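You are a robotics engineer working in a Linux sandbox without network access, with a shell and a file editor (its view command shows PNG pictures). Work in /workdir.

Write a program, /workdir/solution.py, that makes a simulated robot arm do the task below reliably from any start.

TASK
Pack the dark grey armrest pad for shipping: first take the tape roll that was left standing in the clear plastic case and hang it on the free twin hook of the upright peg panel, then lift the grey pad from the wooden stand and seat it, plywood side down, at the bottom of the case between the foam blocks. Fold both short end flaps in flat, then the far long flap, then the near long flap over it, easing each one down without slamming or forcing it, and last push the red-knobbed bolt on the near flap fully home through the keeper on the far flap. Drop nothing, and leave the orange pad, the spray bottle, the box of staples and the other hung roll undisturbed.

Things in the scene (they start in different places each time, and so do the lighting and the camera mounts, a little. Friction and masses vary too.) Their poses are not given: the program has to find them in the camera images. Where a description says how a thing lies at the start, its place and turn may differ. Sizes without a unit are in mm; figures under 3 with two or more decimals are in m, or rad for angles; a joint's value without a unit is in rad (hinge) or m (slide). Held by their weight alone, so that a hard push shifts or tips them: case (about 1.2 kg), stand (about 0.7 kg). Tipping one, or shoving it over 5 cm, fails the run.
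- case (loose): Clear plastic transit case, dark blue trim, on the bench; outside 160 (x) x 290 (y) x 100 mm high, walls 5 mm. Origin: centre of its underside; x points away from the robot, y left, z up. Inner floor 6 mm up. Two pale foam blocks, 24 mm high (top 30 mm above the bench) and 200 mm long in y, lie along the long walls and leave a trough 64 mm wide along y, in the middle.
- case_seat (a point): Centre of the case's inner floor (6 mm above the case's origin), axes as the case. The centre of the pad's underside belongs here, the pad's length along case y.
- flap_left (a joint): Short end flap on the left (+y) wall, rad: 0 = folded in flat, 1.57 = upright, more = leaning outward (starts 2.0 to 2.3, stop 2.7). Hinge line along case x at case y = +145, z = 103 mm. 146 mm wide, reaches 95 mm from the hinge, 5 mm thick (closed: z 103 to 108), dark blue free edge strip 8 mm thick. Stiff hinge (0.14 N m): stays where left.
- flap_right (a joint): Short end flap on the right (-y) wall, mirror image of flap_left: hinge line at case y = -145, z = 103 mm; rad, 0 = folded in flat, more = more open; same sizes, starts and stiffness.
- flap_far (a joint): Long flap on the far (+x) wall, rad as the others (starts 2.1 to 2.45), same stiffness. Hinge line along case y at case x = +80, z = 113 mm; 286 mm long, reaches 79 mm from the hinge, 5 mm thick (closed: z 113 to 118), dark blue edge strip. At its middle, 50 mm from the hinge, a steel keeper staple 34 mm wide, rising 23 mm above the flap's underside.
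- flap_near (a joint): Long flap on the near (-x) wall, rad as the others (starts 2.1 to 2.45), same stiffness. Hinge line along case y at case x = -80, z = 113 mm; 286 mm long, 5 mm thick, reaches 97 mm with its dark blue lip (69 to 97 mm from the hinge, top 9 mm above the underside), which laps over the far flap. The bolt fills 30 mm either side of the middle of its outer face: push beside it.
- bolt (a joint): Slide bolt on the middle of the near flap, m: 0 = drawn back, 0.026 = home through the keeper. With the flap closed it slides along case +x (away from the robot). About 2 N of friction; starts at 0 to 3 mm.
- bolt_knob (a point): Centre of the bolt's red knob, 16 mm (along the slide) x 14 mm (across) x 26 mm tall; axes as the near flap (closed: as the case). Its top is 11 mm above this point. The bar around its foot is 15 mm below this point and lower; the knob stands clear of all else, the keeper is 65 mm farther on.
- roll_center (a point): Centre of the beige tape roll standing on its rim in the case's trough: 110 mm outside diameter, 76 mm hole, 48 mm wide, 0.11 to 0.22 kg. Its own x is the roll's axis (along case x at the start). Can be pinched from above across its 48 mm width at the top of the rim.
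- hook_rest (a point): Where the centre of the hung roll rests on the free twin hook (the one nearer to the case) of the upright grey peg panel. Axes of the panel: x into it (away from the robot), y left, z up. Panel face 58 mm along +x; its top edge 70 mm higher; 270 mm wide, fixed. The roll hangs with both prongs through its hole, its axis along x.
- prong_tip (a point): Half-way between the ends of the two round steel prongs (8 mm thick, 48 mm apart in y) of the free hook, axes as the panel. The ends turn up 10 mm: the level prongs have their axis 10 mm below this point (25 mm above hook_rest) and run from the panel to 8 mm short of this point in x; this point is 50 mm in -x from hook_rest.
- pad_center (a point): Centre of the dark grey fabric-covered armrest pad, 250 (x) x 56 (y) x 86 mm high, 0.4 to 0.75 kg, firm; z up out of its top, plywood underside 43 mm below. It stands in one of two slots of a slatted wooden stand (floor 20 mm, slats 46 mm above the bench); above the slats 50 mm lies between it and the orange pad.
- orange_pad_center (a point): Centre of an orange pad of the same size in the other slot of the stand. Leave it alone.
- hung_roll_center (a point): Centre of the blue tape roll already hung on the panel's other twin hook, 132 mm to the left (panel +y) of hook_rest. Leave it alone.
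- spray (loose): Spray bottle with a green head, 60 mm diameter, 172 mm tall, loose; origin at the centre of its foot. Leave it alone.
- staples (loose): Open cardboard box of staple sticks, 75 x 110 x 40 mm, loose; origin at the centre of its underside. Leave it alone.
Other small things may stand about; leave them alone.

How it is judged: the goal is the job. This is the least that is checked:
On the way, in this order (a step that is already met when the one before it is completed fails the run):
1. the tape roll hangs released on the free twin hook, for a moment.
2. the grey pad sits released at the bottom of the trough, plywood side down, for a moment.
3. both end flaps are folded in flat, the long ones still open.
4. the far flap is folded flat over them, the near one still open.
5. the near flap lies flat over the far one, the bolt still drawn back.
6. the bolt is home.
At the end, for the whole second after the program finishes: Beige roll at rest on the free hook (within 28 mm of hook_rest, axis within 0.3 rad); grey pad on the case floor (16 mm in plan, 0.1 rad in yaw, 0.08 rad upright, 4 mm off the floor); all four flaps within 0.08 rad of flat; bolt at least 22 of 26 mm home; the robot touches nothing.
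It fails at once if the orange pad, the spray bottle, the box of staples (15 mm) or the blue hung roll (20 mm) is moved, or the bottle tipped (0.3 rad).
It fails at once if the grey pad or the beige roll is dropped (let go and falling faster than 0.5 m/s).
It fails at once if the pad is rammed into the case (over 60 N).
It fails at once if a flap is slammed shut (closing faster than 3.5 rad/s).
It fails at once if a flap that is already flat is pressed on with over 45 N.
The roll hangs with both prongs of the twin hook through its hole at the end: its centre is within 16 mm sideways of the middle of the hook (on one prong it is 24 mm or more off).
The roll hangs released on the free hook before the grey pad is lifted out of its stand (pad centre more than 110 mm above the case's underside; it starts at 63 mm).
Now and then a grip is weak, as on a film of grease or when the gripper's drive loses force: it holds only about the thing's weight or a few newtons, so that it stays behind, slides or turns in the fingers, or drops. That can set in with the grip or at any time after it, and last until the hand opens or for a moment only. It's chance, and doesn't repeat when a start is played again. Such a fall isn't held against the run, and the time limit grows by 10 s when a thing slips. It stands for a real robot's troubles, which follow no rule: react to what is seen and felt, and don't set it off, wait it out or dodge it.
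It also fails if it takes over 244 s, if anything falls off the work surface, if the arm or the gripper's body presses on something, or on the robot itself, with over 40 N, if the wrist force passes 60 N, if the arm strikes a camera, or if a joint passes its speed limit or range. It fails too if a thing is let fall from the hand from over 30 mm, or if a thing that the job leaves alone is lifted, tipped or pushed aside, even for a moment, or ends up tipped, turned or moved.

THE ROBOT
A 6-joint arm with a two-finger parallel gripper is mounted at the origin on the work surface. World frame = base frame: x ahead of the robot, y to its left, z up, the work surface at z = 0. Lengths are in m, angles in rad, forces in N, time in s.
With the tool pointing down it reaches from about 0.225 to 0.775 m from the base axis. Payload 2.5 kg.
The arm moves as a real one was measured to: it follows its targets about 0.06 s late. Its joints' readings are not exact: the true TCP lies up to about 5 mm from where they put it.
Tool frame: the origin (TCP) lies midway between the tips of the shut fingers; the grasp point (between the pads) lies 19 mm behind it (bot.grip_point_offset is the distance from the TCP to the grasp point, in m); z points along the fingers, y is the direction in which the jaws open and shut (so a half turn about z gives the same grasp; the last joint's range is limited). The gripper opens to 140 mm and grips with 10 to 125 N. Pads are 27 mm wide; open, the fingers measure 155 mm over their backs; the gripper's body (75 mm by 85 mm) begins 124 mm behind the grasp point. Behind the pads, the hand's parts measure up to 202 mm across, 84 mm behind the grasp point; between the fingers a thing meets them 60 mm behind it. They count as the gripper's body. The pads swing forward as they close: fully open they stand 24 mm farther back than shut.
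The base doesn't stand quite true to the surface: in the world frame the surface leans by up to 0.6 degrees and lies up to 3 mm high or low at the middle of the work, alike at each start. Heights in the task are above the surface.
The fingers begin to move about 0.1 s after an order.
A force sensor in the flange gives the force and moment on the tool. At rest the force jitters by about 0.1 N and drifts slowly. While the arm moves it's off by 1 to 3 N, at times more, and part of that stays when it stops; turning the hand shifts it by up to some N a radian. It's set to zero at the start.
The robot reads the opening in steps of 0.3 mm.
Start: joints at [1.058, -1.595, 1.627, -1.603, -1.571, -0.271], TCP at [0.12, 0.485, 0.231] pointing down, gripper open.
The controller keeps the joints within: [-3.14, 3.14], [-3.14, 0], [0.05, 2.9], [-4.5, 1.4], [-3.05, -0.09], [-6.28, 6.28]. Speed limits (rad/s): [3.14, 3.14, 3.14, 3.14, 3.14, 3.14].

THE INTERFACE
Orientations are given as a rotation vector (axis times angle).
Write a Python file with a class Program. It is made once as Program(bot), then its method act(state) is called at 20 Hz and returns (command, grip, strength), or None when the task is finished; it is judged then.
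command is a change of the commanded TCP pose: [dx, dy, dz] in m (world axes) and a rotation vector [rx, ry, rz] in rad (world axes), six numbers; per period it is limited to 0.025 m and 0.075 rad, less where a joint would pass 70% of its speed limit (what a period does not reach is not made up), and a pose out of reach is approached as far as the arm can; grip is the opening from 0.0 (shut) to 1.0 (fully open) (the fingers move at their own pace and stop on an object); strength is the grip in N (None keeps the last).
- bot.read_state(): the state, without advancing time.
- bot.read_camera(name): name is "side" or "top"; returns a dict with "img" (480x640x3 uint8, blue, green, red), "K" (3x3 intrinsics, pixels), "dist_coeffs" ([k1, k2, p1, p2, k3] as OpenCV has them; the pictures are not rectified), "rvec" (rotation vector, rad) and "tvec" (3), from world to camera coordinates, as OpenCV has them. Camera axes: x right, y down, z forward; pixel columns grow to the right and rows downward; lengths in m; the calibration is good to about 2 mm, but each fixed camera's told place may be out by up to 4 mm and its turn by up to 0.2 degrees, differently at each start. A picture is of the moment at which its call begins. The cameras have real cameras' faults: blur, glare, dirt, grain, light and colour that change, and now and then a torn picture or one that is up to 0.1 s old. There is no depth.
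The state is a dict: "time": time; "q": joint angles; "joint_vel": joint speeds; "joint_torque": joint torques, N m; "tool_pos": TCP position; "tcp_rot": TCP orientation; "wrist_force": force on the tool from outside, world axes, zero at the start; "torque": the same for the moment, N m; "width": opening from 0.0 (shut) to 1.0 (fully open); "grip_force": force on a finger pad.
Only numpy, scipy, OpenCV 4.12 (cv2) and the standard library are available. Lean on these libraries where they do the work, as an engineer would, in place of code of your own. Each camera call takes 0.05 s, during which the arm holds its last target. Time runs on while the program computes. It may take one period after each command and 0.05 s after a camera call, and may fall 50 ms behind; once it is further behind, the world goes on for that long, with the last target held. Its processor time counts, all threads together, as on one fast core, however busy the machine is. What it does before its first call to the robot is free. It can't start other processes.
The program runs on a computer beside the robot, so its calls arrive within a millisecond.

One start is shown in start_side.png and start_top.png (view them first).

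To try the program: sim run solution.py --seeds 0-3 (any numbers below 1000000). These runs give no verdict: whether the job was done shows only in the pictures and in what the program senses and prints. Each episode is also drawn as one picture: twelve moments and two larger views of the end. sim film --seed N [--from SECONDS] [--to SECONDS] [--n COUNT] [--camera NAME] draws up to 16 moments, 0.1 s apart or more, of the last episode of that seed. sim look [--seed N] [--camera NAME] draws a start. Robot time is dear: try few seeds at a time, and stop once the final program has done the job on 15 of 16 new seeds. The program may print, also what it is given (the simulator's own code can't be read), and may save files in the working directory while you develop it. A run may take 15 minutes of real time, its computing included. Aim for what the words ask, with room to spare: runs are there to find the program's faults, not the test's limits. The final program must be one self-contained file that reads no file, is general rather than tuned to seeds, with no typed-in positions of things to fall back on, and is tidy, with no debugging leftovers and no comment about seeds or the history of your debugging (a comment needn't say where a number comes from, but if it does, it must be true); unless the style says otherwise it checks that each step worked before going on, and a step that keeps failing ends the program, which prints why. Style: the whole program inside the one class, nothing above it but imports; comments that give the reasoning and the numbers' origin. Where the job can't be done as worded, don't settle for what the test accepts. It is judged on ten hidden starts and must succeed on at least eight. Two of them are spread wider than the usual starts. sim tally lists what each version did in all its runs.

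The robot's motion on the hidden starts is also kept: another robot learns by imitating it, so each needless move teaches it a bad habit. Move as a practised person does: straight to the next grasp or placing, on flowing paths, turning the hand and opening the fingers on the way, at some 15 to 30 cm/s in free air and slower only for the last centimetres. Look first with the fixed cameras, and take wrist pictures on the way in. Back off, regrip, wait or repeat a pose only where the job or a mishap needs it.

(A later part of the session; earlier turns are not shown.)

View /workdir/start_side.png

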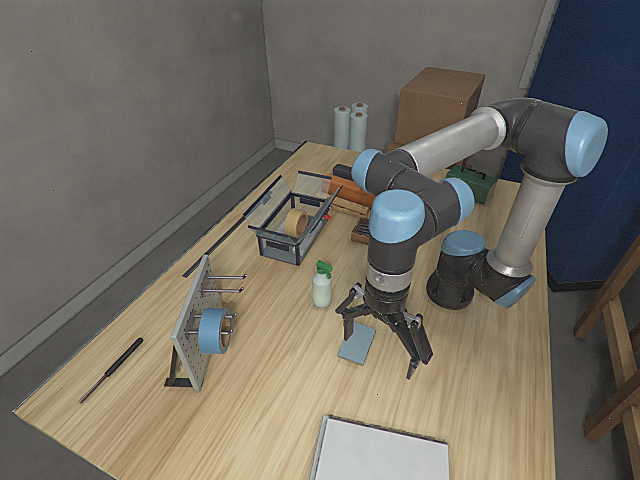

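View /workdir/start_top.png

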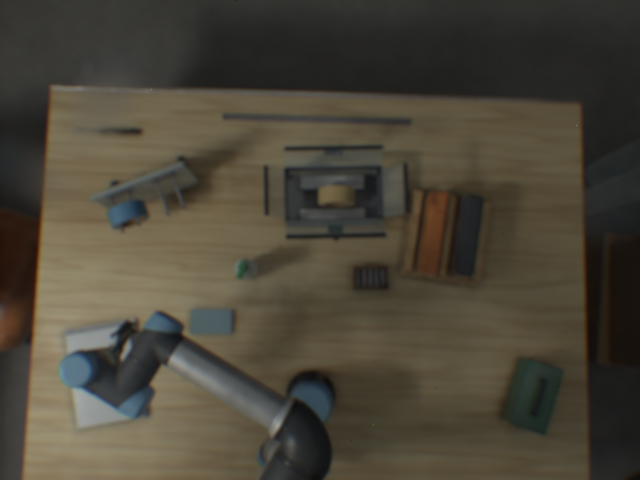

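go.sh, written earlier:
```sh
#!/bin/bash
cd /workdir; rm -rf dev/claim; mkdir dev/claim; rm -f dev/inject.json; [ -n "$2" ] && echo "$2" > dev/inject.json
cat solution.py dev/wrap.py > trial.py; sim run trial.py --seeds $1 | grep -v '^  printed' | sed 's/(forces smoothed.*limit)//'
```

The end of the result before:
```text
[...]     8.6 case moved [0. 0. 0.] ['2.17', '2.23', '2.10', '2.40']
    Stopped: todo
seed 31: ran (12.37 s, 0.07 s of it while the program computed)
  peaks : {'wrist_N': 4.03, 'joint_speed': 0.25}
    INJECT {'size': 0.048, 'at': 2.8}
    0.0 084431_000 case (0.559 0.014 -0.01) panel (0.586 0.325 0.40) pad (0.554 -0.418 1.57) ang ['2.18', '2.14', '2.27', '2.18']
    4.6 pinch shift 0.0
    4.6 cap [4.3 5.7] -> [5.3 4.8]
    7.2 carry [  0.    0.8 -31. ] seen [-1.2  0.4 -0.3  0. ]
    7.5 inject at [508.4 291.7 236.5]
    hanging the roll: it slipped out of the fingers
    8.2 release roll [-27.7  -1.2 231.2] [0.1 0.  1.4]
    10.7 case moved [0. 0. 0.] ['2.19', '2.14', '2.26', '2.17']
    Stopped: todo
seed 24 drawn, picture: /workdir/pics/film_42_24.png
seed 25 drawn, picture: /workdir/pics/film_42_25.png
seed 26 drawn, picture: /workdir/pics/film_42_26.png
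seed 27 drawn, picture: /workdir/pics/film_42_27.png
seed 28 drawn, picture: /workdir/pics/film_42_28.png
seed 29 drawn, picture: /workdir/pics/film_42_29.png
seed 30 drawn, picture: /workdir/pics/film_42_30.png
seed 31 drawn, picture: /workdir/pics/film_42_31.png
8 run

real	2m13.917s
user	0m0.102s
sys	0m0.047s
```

```bash
cd /workdir && cat -n solution.py | sed -n 1,330p
```

```bash
cd /workdir && cat -n solution.py | sed -n 331,800p
```

```bash
cd /workdir && cat dev/go.sh dev/wrap.py dev/runlib.py dev/vis.py dev/common.py; ls pics | tail -30; ls data | tail -20
```

```text
     1	import cv2
     2	import numpy as np
     3	from scipy.spatial import ConvexHull
     4	from scipy.spatial.transform import Rotation
     5	
     6	
     7	class Program:
     8	    PERIOD = 0.05
     9	    STROKE = 0.140
    10	    FAST = 0.28
    11	    ACCEL = 0.9
    12	    HOOK_HEIGHT = 0.170
    13	    BENCH = (0.001, 0.007)
    14	    ROLL_DROP = 0.031
    15	    PAD_DROP = -0.004
    16	    # name: outward direction, hinge offset, hinge height, half length, reach, edge thickness, strip
    17	    FLAPS = {
    18	        "left": ((0, 1), 0.145, 0.103, 0.073, 0.095, 0.008, (0.090, 0.004)),
    19	        "right": ((0, -1), 0.145, 0.103, 0.073, 0.095, 0.008, (0.090, 0.004)),
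    20	        "far": ((1, 0), 0.080, 0.113, 0.143, 0.079, 0.005, (0.074, 0.004)),
    21	        "near": ((-1, 0), 0.080, 0.113, 0.143, 0.097, 0.009, (0.083, 0.007)),
    22	    }
    23	
    24	    class Failure(Exception):
    25	        pass
    26	
    27	    class Mishap(Exception):
    28	        pass
    29	
    30	    class View:
    31	        def __init__(self, shots):
    32	            cam = shots[0]
    33	            img = sum(s["img"].astype(np.float32) for s in shots) / len(shots)
    34	            if np.any(cam["dist_coeffs"]):
    35	                img = cv2.undistort(img, cam["K"], cam["dist_coeffs"])
    36	            rot = cv2.Rodrigues(cam["rvec"])[0]
    37	            self.matrix = cam["K"] @ np.c_[rot, cam["tvec"]]
    38	            self.eye = -rot.T @ cam["tvec"]
    39	            self.overhead = rot[2, 2] < -0.9
    40	            if self.overhead:
    41	                zooms = [cv2.getRotationMatrix2D((319.5, 239.5), 0, k) for k in (1.004, 1.0, 0.996)]
    42	                img = cv2.merge([cv2.warpAffine(c, m, (640, 480), borderMode=cv2.BORDER_REPLICATE) for c, m in zip(cv2.split(img), zooms)])
    43	            self.raw = img
    44	            x, y = np.mgrid[0.25:0.75:20j, -0.5:0.5:40j].reshape(2, -1)
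    45	            wood = np.median(self.at(img, np.c_[x, y, 0 * x]), axis=0)
    46	            img = cv2.GaussianBlur(cv2.transform(img, np.diag(1 / wood)), (0, 0), 0.7)
    47	            self.light = cv2.transform(img, np.array([[0, 0.5, 0.5]]))
    48	            self.colour = cv2.transform(img, np.array([[0.33, 0.33, 0.33], [1.3, 0, -1.3], [-0.7, 1.4, -0.7]]))
    49	            b, g, r = cv2.split(cv2.log(img + 0.05))
    50	            self.blue, self.red = b - r, r - g
    51	
    52	        def project(self, pts):
    53	            h = pts @ self.matrix[:, :3].T + self.matrix[:, 3]
    54	            return h[..., :2] / h[..., 2:]
    55	
    56	        @staticmethod
    57	        def sample(img, uv):
    58	            n = uv.size // 2
    59	            rows = np.zeros((n // 1024 + 1, 1024, 2), np.float32)
    60	            rows.reshape(-1, 2)[:n] = uv.reshape(-1, 2)
    61	            out = cv2.remap(img, rows, None, cv2.INTER_LINEAR, borderMode=cv2.BORDER_REPLICATE)
    62	            return out.reshape(rows.size // 2, -1)[:n].reshape(uv.shape[:-1] + img.shape[2:])
    63	
    64	        def at(self, img, pts):
    65	            return self.sample(img, self.project(pts))
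    66	
    67	        def across(self, img, edges, offsets):
    68	            uv = self.project(edges).astype(np.float32)
    69	            start, along = uv[..., ::2, :], uv[..., 1::2, :] - uv[..., ::2, :]
    70	            length = np.hypot(along[..., 0], along[..., 1]) + 1e-6
    71	            normal = along[..., ::-1] * np.float32([1, -1]) / length[..., None]
    72	            pts = np.stack([start + t * along for t in (0.125, 0.375, 0.625, 0.875)])
    73	            return [self.sample(img, pts + k * normal).mean(axis=0) for k in offsets], length
    74	
    75	        def step(self, edges):
    76	            (a, b), length = self.across(self.colour, edges, (-1.0, 1.0))
    77	            return (length * np.sqrt(np.linalg.norm(a - b, axis=-1) + 0.02)).sum(-1)
    78	
    79	        def dark(self, edges):
    80	            (a, mid, b), length = self.across(self.light, edges, (-3.0, 0.0, 3.0))
    81	            a, b = np.maximum(a - mid, 1e-4), np.maximum(b - mid, 1e-4)
    82	            return (length * np.sqrt(2 * a * b / (a + b) + 0.02)).sum(-1)
    83	
    84	        def ridge(self, edges):
    85	            (a, mid, b), length = self.across(self.colour, edges, (-2.5, 0.0, 2.5))
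    86	            both = np.maximum(((a - mid) * (b - mid)).sum(-1), 0)
    87	            return (length * np.sqrt(np.sqrt(both) + 0.02)).sum(-1)
    88	
    89	        def bluer(self, edges):
    90	            (out, inside), length = self.across(self.blue, edges, (1.5, -1.5))
    91	            return (length * np.tanh((inside - out) / 0.4)).sum(-1)
    92	
    93	        def darker(self, edges):
    94	            (out, inside), length = self.across(self.light, edges, (1.0, -1.0))
    95	            return (length * np.tanh((out - inside) / 0.4)).sum(-1)
    96	
    97	    def __init__(self, bot):
    98	        cv2.setNumThreads(1)
    99	        self.bot = bot
   100	        self.rng = np.random.default_rng(0)
   101	        self.down = Rotation.from_matrix([[0, 1, 0], [1, 0, 0], [0, 0, -1]])
   102	        turn = np.arange(24) * np.pi / 12
   103	        self.roll_shape = np.array([(x, 0.055 * np.cos(a), 0.055 * np.sin(a)) for x in (-0.024, 0.024) for a in turn])
   104	        ball = np.mgrid[0:3, 0:3, 0:3].reshape(3, -1).T[1:]
   105	        ball = ball / np.linalg.norm(ball, axis=1, keepdims=True)
   106	        corner = np.r_[(0.012, 0.109, 0.027) + 0.016 * ball, (0.018, 0.115, -0.033) + (0.01, 0.01, 0) * ball]
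   107	        self.pad_shape = np.concatenate([corner * (i, j, 1) for i in (-1, 1) for j in (-1, 1)])
   108	        self.cell = 0.008
   109	        x, y = np.mgrid[0.15:0.95:self.cell, -0.8:0.8:self.cell]
   110	        self.plan = np.dstack([x, y, 0 * x])
   111	        self.reach = (np.hypot(x, y) < 0.80) & (x > 0.3) & (abs(y) < 0.66)
   112	        self.opening, self.strength, self.holding = self.STROKE, 30.0, None
   113	        self.job = self.run()
   114	
   115	    def act(self, state):
   116	        self.state = state
   117	        try:
   118	            return next(self.job)
   119	        except StopIteration:
   120	            return None
   121	        except self.Failure as why:
   122	            print("Stopped:", why)
   123	            return None
   124	
   125	    # ---------------------------------------------------------------- geometry
   126	    @staticmethod
   127	    def place(pose, pts):
   128	        pose, pts = np.asarray(pose, float), np.asarray(pts, float)
   129	        rot = Rotation.from_euler("ZYX", pose[..., 3:6]).as_matrix()
   130	        return pts @ rot.swapaxes(-1, -2) + (pose[:3] if pose.ndim == 1 else pose[:, None, :3])
   131	
   132	    @staticmethod
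   133	    def local(pose, pts):
   134	        return Rotation.from_euler("ZYX", pose[3:6]).inv().apply(np.asarray(pts) - pose[:3])
   135	
   136	    @staticmethod
   137	    def chain(*poses):
   138	        pos, rot = np.zeros(3), Rotation.identity()
   139	        for pose in poses:
   140	            pos, rot = pos + rot.apply(pose[:3]), rot * Rotation.from_euler("ZYX", pose[3:6])
   141	        return np.r_[pos, rot.as_euler("ZYX")]
   142	
   143	    @staticmethod
   144	    def inverse(pose):
   145	        back = Rotation.from_euler("ZYX", pose[3:6]).inv()
   146	        return np.r_[-back.apply(pose[:3]), back.as_euler("ZYX")]
   147	
   148	    def within(self, pose, x, y, z):
   149	        return np.r_[self.place(pose, (x, y, z)), pose[3:6]]
   150	
   151	    @staticmethod
   152	    def lines(*spans):
   153	        return np.concatenate([np.repeat(np.linspace(a, b, n + 1), 2, axis=0)[1:-1] for a, b, n in spans])
   154	
   155	    def bench(self, p):
   156	        return self.BENCH[0] + self.BENCH[1] * p[1]
   157	
   158	    def outline(self, view, pose, shape):
   159	        uv = view.project(self.place(pose, shape))
   160	        hull = ConvexHull(uv).vertices
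   161	        return self.lines(*[(shape[i], shape[j], 1 + int(np.linalg.norm(uv[i] - uv[j]) / 8))
   162	                            for i, j in zip(hull, np.roll(hull, -1))])
   163	
   164	    def flap_point(self, name, angle, u, w, side=0.0):
   165	        (ox, oy), hinge, height = self.FLAPS[name][:3]
   166	        out = hinge - u * np.cos(angle) + w * np.sin(angle)
   167	        z = height + u * np.sin(angle) + w * np.cos(angle)
   168	        return np.stack(np.broadcast_arrays(ox * out + abs(oy) * side, oy * out + abs(ox) * side, z), axis=-1)
   169	
   170	    def strip(self, name, angles):
   171	        half, (u, w) = self.FLAPS[name][3], self.FLAPS[name][6]
   172	        return self.flap_point(name, np.asarray(angles)[..., None], u, w, self.lines((-half, half, 6)))
   173	
   174	    # ---------------------------------------------------------------- fitting
   175	    @staticmethod
   176	    def sweep(score, start, *ranges):
   177	        steps = np.meshgrid(*[np.arange(-half, half + step / 2, step) for _, half, step in ranges])
   178	        tries = np.tile(start, (steps[0].size, 1))
   179	        for (index, _, _), values in zip(ranges, steps):
   180	            tries[:, index] += values.ravel()
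   181	        return tries[np.argmax(score(tries))]
   182	
   183	    def climb(self, score, start, spread, count=60, rounds=8):
   184	        best, spread = np.array(start, float), np.array(spread, float)
   185	        for _ in range(rounds):
   186	            tries = best + spread * self.rng.standard_normal((count, len(best)))
   187	            elite = tries[np.argsort(-score(tries))[:count // 6]]
   188	            spread = 0.7 * np.sqrt(((elite - best) ** 2).mean(axis=0)) + 0.15 * spread
   189	            best = elite.mean(axis=0)
   190	        return best
   191	
   192	    def look(self, name, count=1):
   193	        return self.View([self.bot.read_camera(name) for _ in range(count)])
   194	
   195	    def plan_view(self, view, img, z):
   196	        return view.at(cv2.blur(img, (3, 3)), self.plan + (0, 0, z))
   197	
   198	    def match(self, plan, rects, yaw):
   199	        n = int(max(np.hypot(abs(r[0]) + r[2] / 2, abs(r[1]) + r[3] / 2) for r in rects) / self.cell) + 1
   200	        x, y = np.mgrid[-n:n + 1, -n:n + 1] * self.cell
   201	        u, v = x * np.cos(yaw) + y * np.sin(yaw), y * np.cos(yaw) - x * np.sin(yaw)
   202	        kernel = 0
   203	        for cx, cy, sx, sy, weight in rects:
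   204	            cover = np.clip((sx / 2 - abs(u - cx)) / self.cell + 0.5, 0, 1) * np.clip((sy / 2 - abs(v - cy)) / self.cell + 0.5, 0, 1)
   205	            kernel = kernel + weight * cover / cover.sum()
   206	        return cv2.filter2D(plan, -1, kernel.astype(np.float32), borderType=cv2.BORDER_REPLICATE)
   207	
   208	    def peak(self, maps, yaws, allowed):
   209	        maps = np.where(allowed, maps, -np.inf)
   210	        k, i, j = np.unravel_index(maps.argmax(), maps.shape)
   211	        spot = self.plan[i, j]
   212	        return np.array([spot[0], spot[1], self.bench(spot), yaws[k], 0, 0])
   213	
   214	    def case_score(self, view, poses):
   215	        if view.overhead:
   216	            trim = self.lines(((0.078, -0.14, 0.103), (0.078, 0.14, 0.103), 6),
   217	                              *[((-0.07, y, 0.097), (0.07, y, 0.097), 3) for y in (-0.143, 0.143)])
   218	            edges = self.lines(((-0.032, -0.1, 0.03), (-0.032, 0.1, 0.03), 4),
   219	                               *[((a, y, 0.03), (b, y, 0.03), 1) for a, b in ((0.032, 0.07), (-0.032, -0.06)) for y in (-0.1, 0.1)],
   220	                               *[((i * 0.08, y, 0.113), (i * 0.125, y, 0.17), 1) for i in (-1, 1) for y in (-0.143, 0.143)])
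   221	        else:
   222	            trim = self.lines(((0.078, -0.14, 0.103), (0.078, 0.12, 0.103), 6), ((-0.07, -0.143, 0.097), (0.07, -0.143, 0.097), 3),
   223	                              *[((x, y, 0.005), (x, y, 0.09), 2) for x, y in ((0.077, -0.142), (0.077, 0.142), (-0.077, 0.142))])
   224	            edges = self.lines(((-0.08, 0.145, 0), (0.08, 0.145, 0), 4), ((-0.08, -0.145, 0), (-0.08, 0.145, 0), 6))
   225	        return view.dark(self.place(poses, trim)) + view.step(self.place(poses, edges))
   226	
   227	    def flap_angle(self, view, case, name, low=1.9, high=2.55):
   228	        angles = np.arange(low, high, 0.015)
   229	        return angles[np.argmax(view.dark(self.place(case, self.strip(name, angles))))]
   230	
   231	    def find_case(self, top, side):
   232	        plan = np.clip(self.plan_view(top, top.blue, 0.1), -0.05, 0.5)
   233	        rects = [(0, 0, 0.16, 0.29, 1.3), (0, 0, 0.048, 0.09, -0.4)]
   234	        rects += [r for i in (-1, 1) for r in ((0, i * 0.175, 0.146, 0.06, 0.2), (i * 0.11, 0, 0.05, 0.286, 0.2),
   235	                                               (i * 0.11, 0.175, 0.06, 0.06, -0.2), (i * 0.11, -0.175, 0.06, 0.06, -0.2))]
   236	        case = self.peak([self.match(plan, rects, 0)], [0], self.reach)
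   237	        comb = self.lines(*[((x, -0.12, 0.14), (x, 0.12, 0.14), 4) for x in np.arange(-0.19, 0.19, 0.004)])
   238	        case = self.sweep(lambda p: (top.dark(self.place(p, comb).reshape(len(p), -1, 8, 3)) ** 4).sum(-1), case, (3, 0.6, 0.015))
   239	        case = self.peak([self.match(plan, rects, case[3])], [case[3]], self.reach)
   240	        strips = np.concatenate([self.strip(name, np.arange(1.95, 2.5, 0.05)) for name in self.FLAPS])
   241	
   242	        def with_best_flaps(poses):
   243	            flaps = top.dark(self.place(poses, strips.reshape(-1, 3)).reshape(len(poses), 4, -1, 12, 3))
   244	            return self.case_score(top, poses) + flaps.max(-1).sum(-1)
   245	
   246	        case = self.sweep(with_best_flaps, case, (0, 0.03, 0.003))
   247	        case = self.sweep(with_best_flaps, case, (1, 0.03, 0.003))
   248	        case = self.sweep(lambda p: self.case_score(top, p), case, (0, 0.012, 0.003), (1, 0.012, 0.003))
   249	
   250	        def with_flaps(view, q):
   251	            names = list(self.FLAPS)[:4 if view.overhead else 3]
   252	            edges = np.concatenate([self.strip(name, q[:, 6 + k]) for k, name in enumerate(names)], axis=1)
   253	            return self.case_score(view, q) + view.dark(self.place(q, edges))
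   254	
   255	        spread = [0.002, 0.002, 0, 0.006, 0, 0] + [0.02] * 4
   256	        above = np.r_[case, [self.flap_angle(top, case, name) for name in self.FLAPS]]
   257	        above = self.climb(lambda q: with_flaps(top, q), above, spread)
   258	        beside = self.sweep(lambda q: with_flaps(side, q), above, (0, 0.018, 0.003), (1, 0.021, 0.003))
   259	        beside = self.climb(lambda q: with_flaps(side, q), beside, spread)
   260	        return above[:6], beside[:6], dict(zip(self.FLAPS, above[6:]))
   261	
   262	    def panel_score(self, view, poses):
   263	        h = self.HOOK_HEIGHT
   264	        front, back, right, left, top = 0.058, 0.071, -0.069, 0.201, h + 0.07
   265	        spans = [((x, right, top), (x, left, top), 6) for x in (front, back)] + [((front, right, 0), (front, right, top), 3)]
   266	        if not view.overhead:
   267	            spans += [((x, left, 0), (x, left, top), 4) for x in (front, back)]
   268	        hung = self.outline(view, poses.mean(axis=0), self.roll_shape + (0, 0.132, h))
   269	        prongs = self.lines(*[((-0.042, y, h + 0.025), (0.05, y, h + 0.025), 3) for y in (-0.024, 0.024)])
   270	        return view.step(self.place(poses, np.r_[self.lines(*spans), hung])) + 2 * view.ridge(self.place(poses, prongs))
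   271	
   272	    def find_panel(self, top, side, case):
   273	        blobs = [self.match(self.plan_view(v, v.blue - v.red, self.HOOK_HEIGHT), [(0, 0, 0.056, 0.08, 1), (0, 0, 0.15, 0.2, -1)], 0.25)
   274	                 for v in (top, side)]
   275	        apart = np.linalg.norm(self.plan[..., :2] - case[:2], axis=-1) > 0.28
   276	        roll = self.peak([np.prod(np.maximum(blobs, 0), axis=0)], [0.25], self.reach & apart | (blobs[1] > 9))
   277	
   278	        def hook_of(rolls):
   279	            return np.c_[self.place(rolls, [(0, -0.132, 0)])[:, 0], rolls[:, 3:]]
   280	
   281	        def both(rolls):
   282	            return sum(self.panel_score(v, hook_of(rolls)) for v in (top, side))
   283	
   284	        roll = self.sweep(both, roll, (3, 0.6, 0.04), (0, 0.008, 0.008))
   285	        roll = self.sweep(both, roll, (3, 0.1, 0.02), (0, 0.012, 0.004), (1, 0.008, 0.008))
   286	        fits = []
   287	        for view in (top, side):
   288	            pose = self.sweep(lambda p: self.panel_score(view, p), hook_of(roll[None])[0], (0, 0.009, 0.003), (1, 0.016, 0.004))
   289	            pose[2] = self.bench(pose)
   290	            fits.append(self.climb(lambda p: self.panel_score(view, p), pose, [0.002, 0.002, 0, 0.012, 0, 0], 42))
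   291	        return fits
   292	
   293	    def find_bottle(self, top, case, panel):
   294	        green = -2 * top.red - top.blue
   295	        plan = self.match(self.plan_view(top, green, 0.165), [(0, 0, 0.02, 0.02, 1), (0, 0, 0.09, 0.09, -1)], 0)
   296	        spot = self.peak([plan], [0], np.linalg.norm(self.plan[..., :2] - (case[:2] + panel[:2]) / 2, axis=-1) < 0.4)
   297	        x, y = np.mgrid[-0.045:0.046:0.003, -0.045:0.046:0.003].reshape(2, -1)
   298	        pts = self.place(spot, np.c_[x, y, 0 * x + 0.165])
   299	        level = top.at(green, pts)
   300	        head = pts[level > (level.max() + np.median(level)) / 2]
   301	        return head + (0, 0, 0.007)
   302	
   303	    def find_roll_in_case(self, top, case):
   304	        def edges(p):
   305	            return self.place(case, self.outline(top, self.within(case, *p.mean(axis=0)), self.roll_shape) + p[:, None])
   306	        p = self.sweep(lambda p: -top.bluer(edges(p)), np.array([0, 0, 0.061]), (1, 0.086, 0.002))
   307	        p = self.climb(lambda p: top.step(edges(p)) - top.bluer(edges(p)), p, [0.002, 0.002, 0], 36, 6)
   308	        return self.within(case, *p)
   309	
   310	    def find_pad(self, top):
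   311	        plan = self.plan_view(top, top.blue, 0.09)
   312	        yaws, maps = np.arange(-0.9, 0.61, 0.125), []
   313	        for yaw in yaws:
   314	            bar = self.match(plan, [(0, 0, 0.25, 0.05, 1), (0, 0, 0.29, 0.11, -1)], yaw)
   315	            shifts = [np.float32([[1, 0, d * np.cos(yaw)], [0, 1, -d * np.sin(yaw)]]) for d in np.array([-0.106, 0.106]) / self.cell]
   316	            maps.append(np.minimum(bar, np.max([-cv2.warpAffine(bar, s, bar.shape[::-1]) for s in shifts], axis=0)))
   317	        pad = self.peak(maps, yaws, self.reach) + (0, 0, 0.063, np.pi / 2, 0, 0)
   318	        shape = np.maximum(self.pad_shape, (-1, -1, -0.017))
   319	
   320	        def score(p):
   321	            return top.bluer(self.place(p, self.outline(top, p.mean(axis=0), shape)))
   322	        pad = self.sweep(score, pad, (0, 0.015, 0.005), (1, 0.012, 0.004), (3, 0.12, 0.03))
   323	        return self.climb(score, pad, [0.002, 0.002, 0, 0.012, 0, 0], 48)
   324	
   325	    def survey(self):
   326	        top, side = self.look("top", 3), self.look("side", 2)
   327	        self.case_top, self.case_side, self.angles = self.find_case(top, side)
   328	        self.panel_top, self.panel_side = self.find_panel(top, side, self.case_top)
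   329	        self.error = (self.case_top - self.case_side) * (0.45, 0.45, 0, 0, 0, 0) + (0, 0.006, 0, 0, 0, 0)
   330	        self.bottle = self.find_bottle(top, self.case_top, self.panel_top)
```

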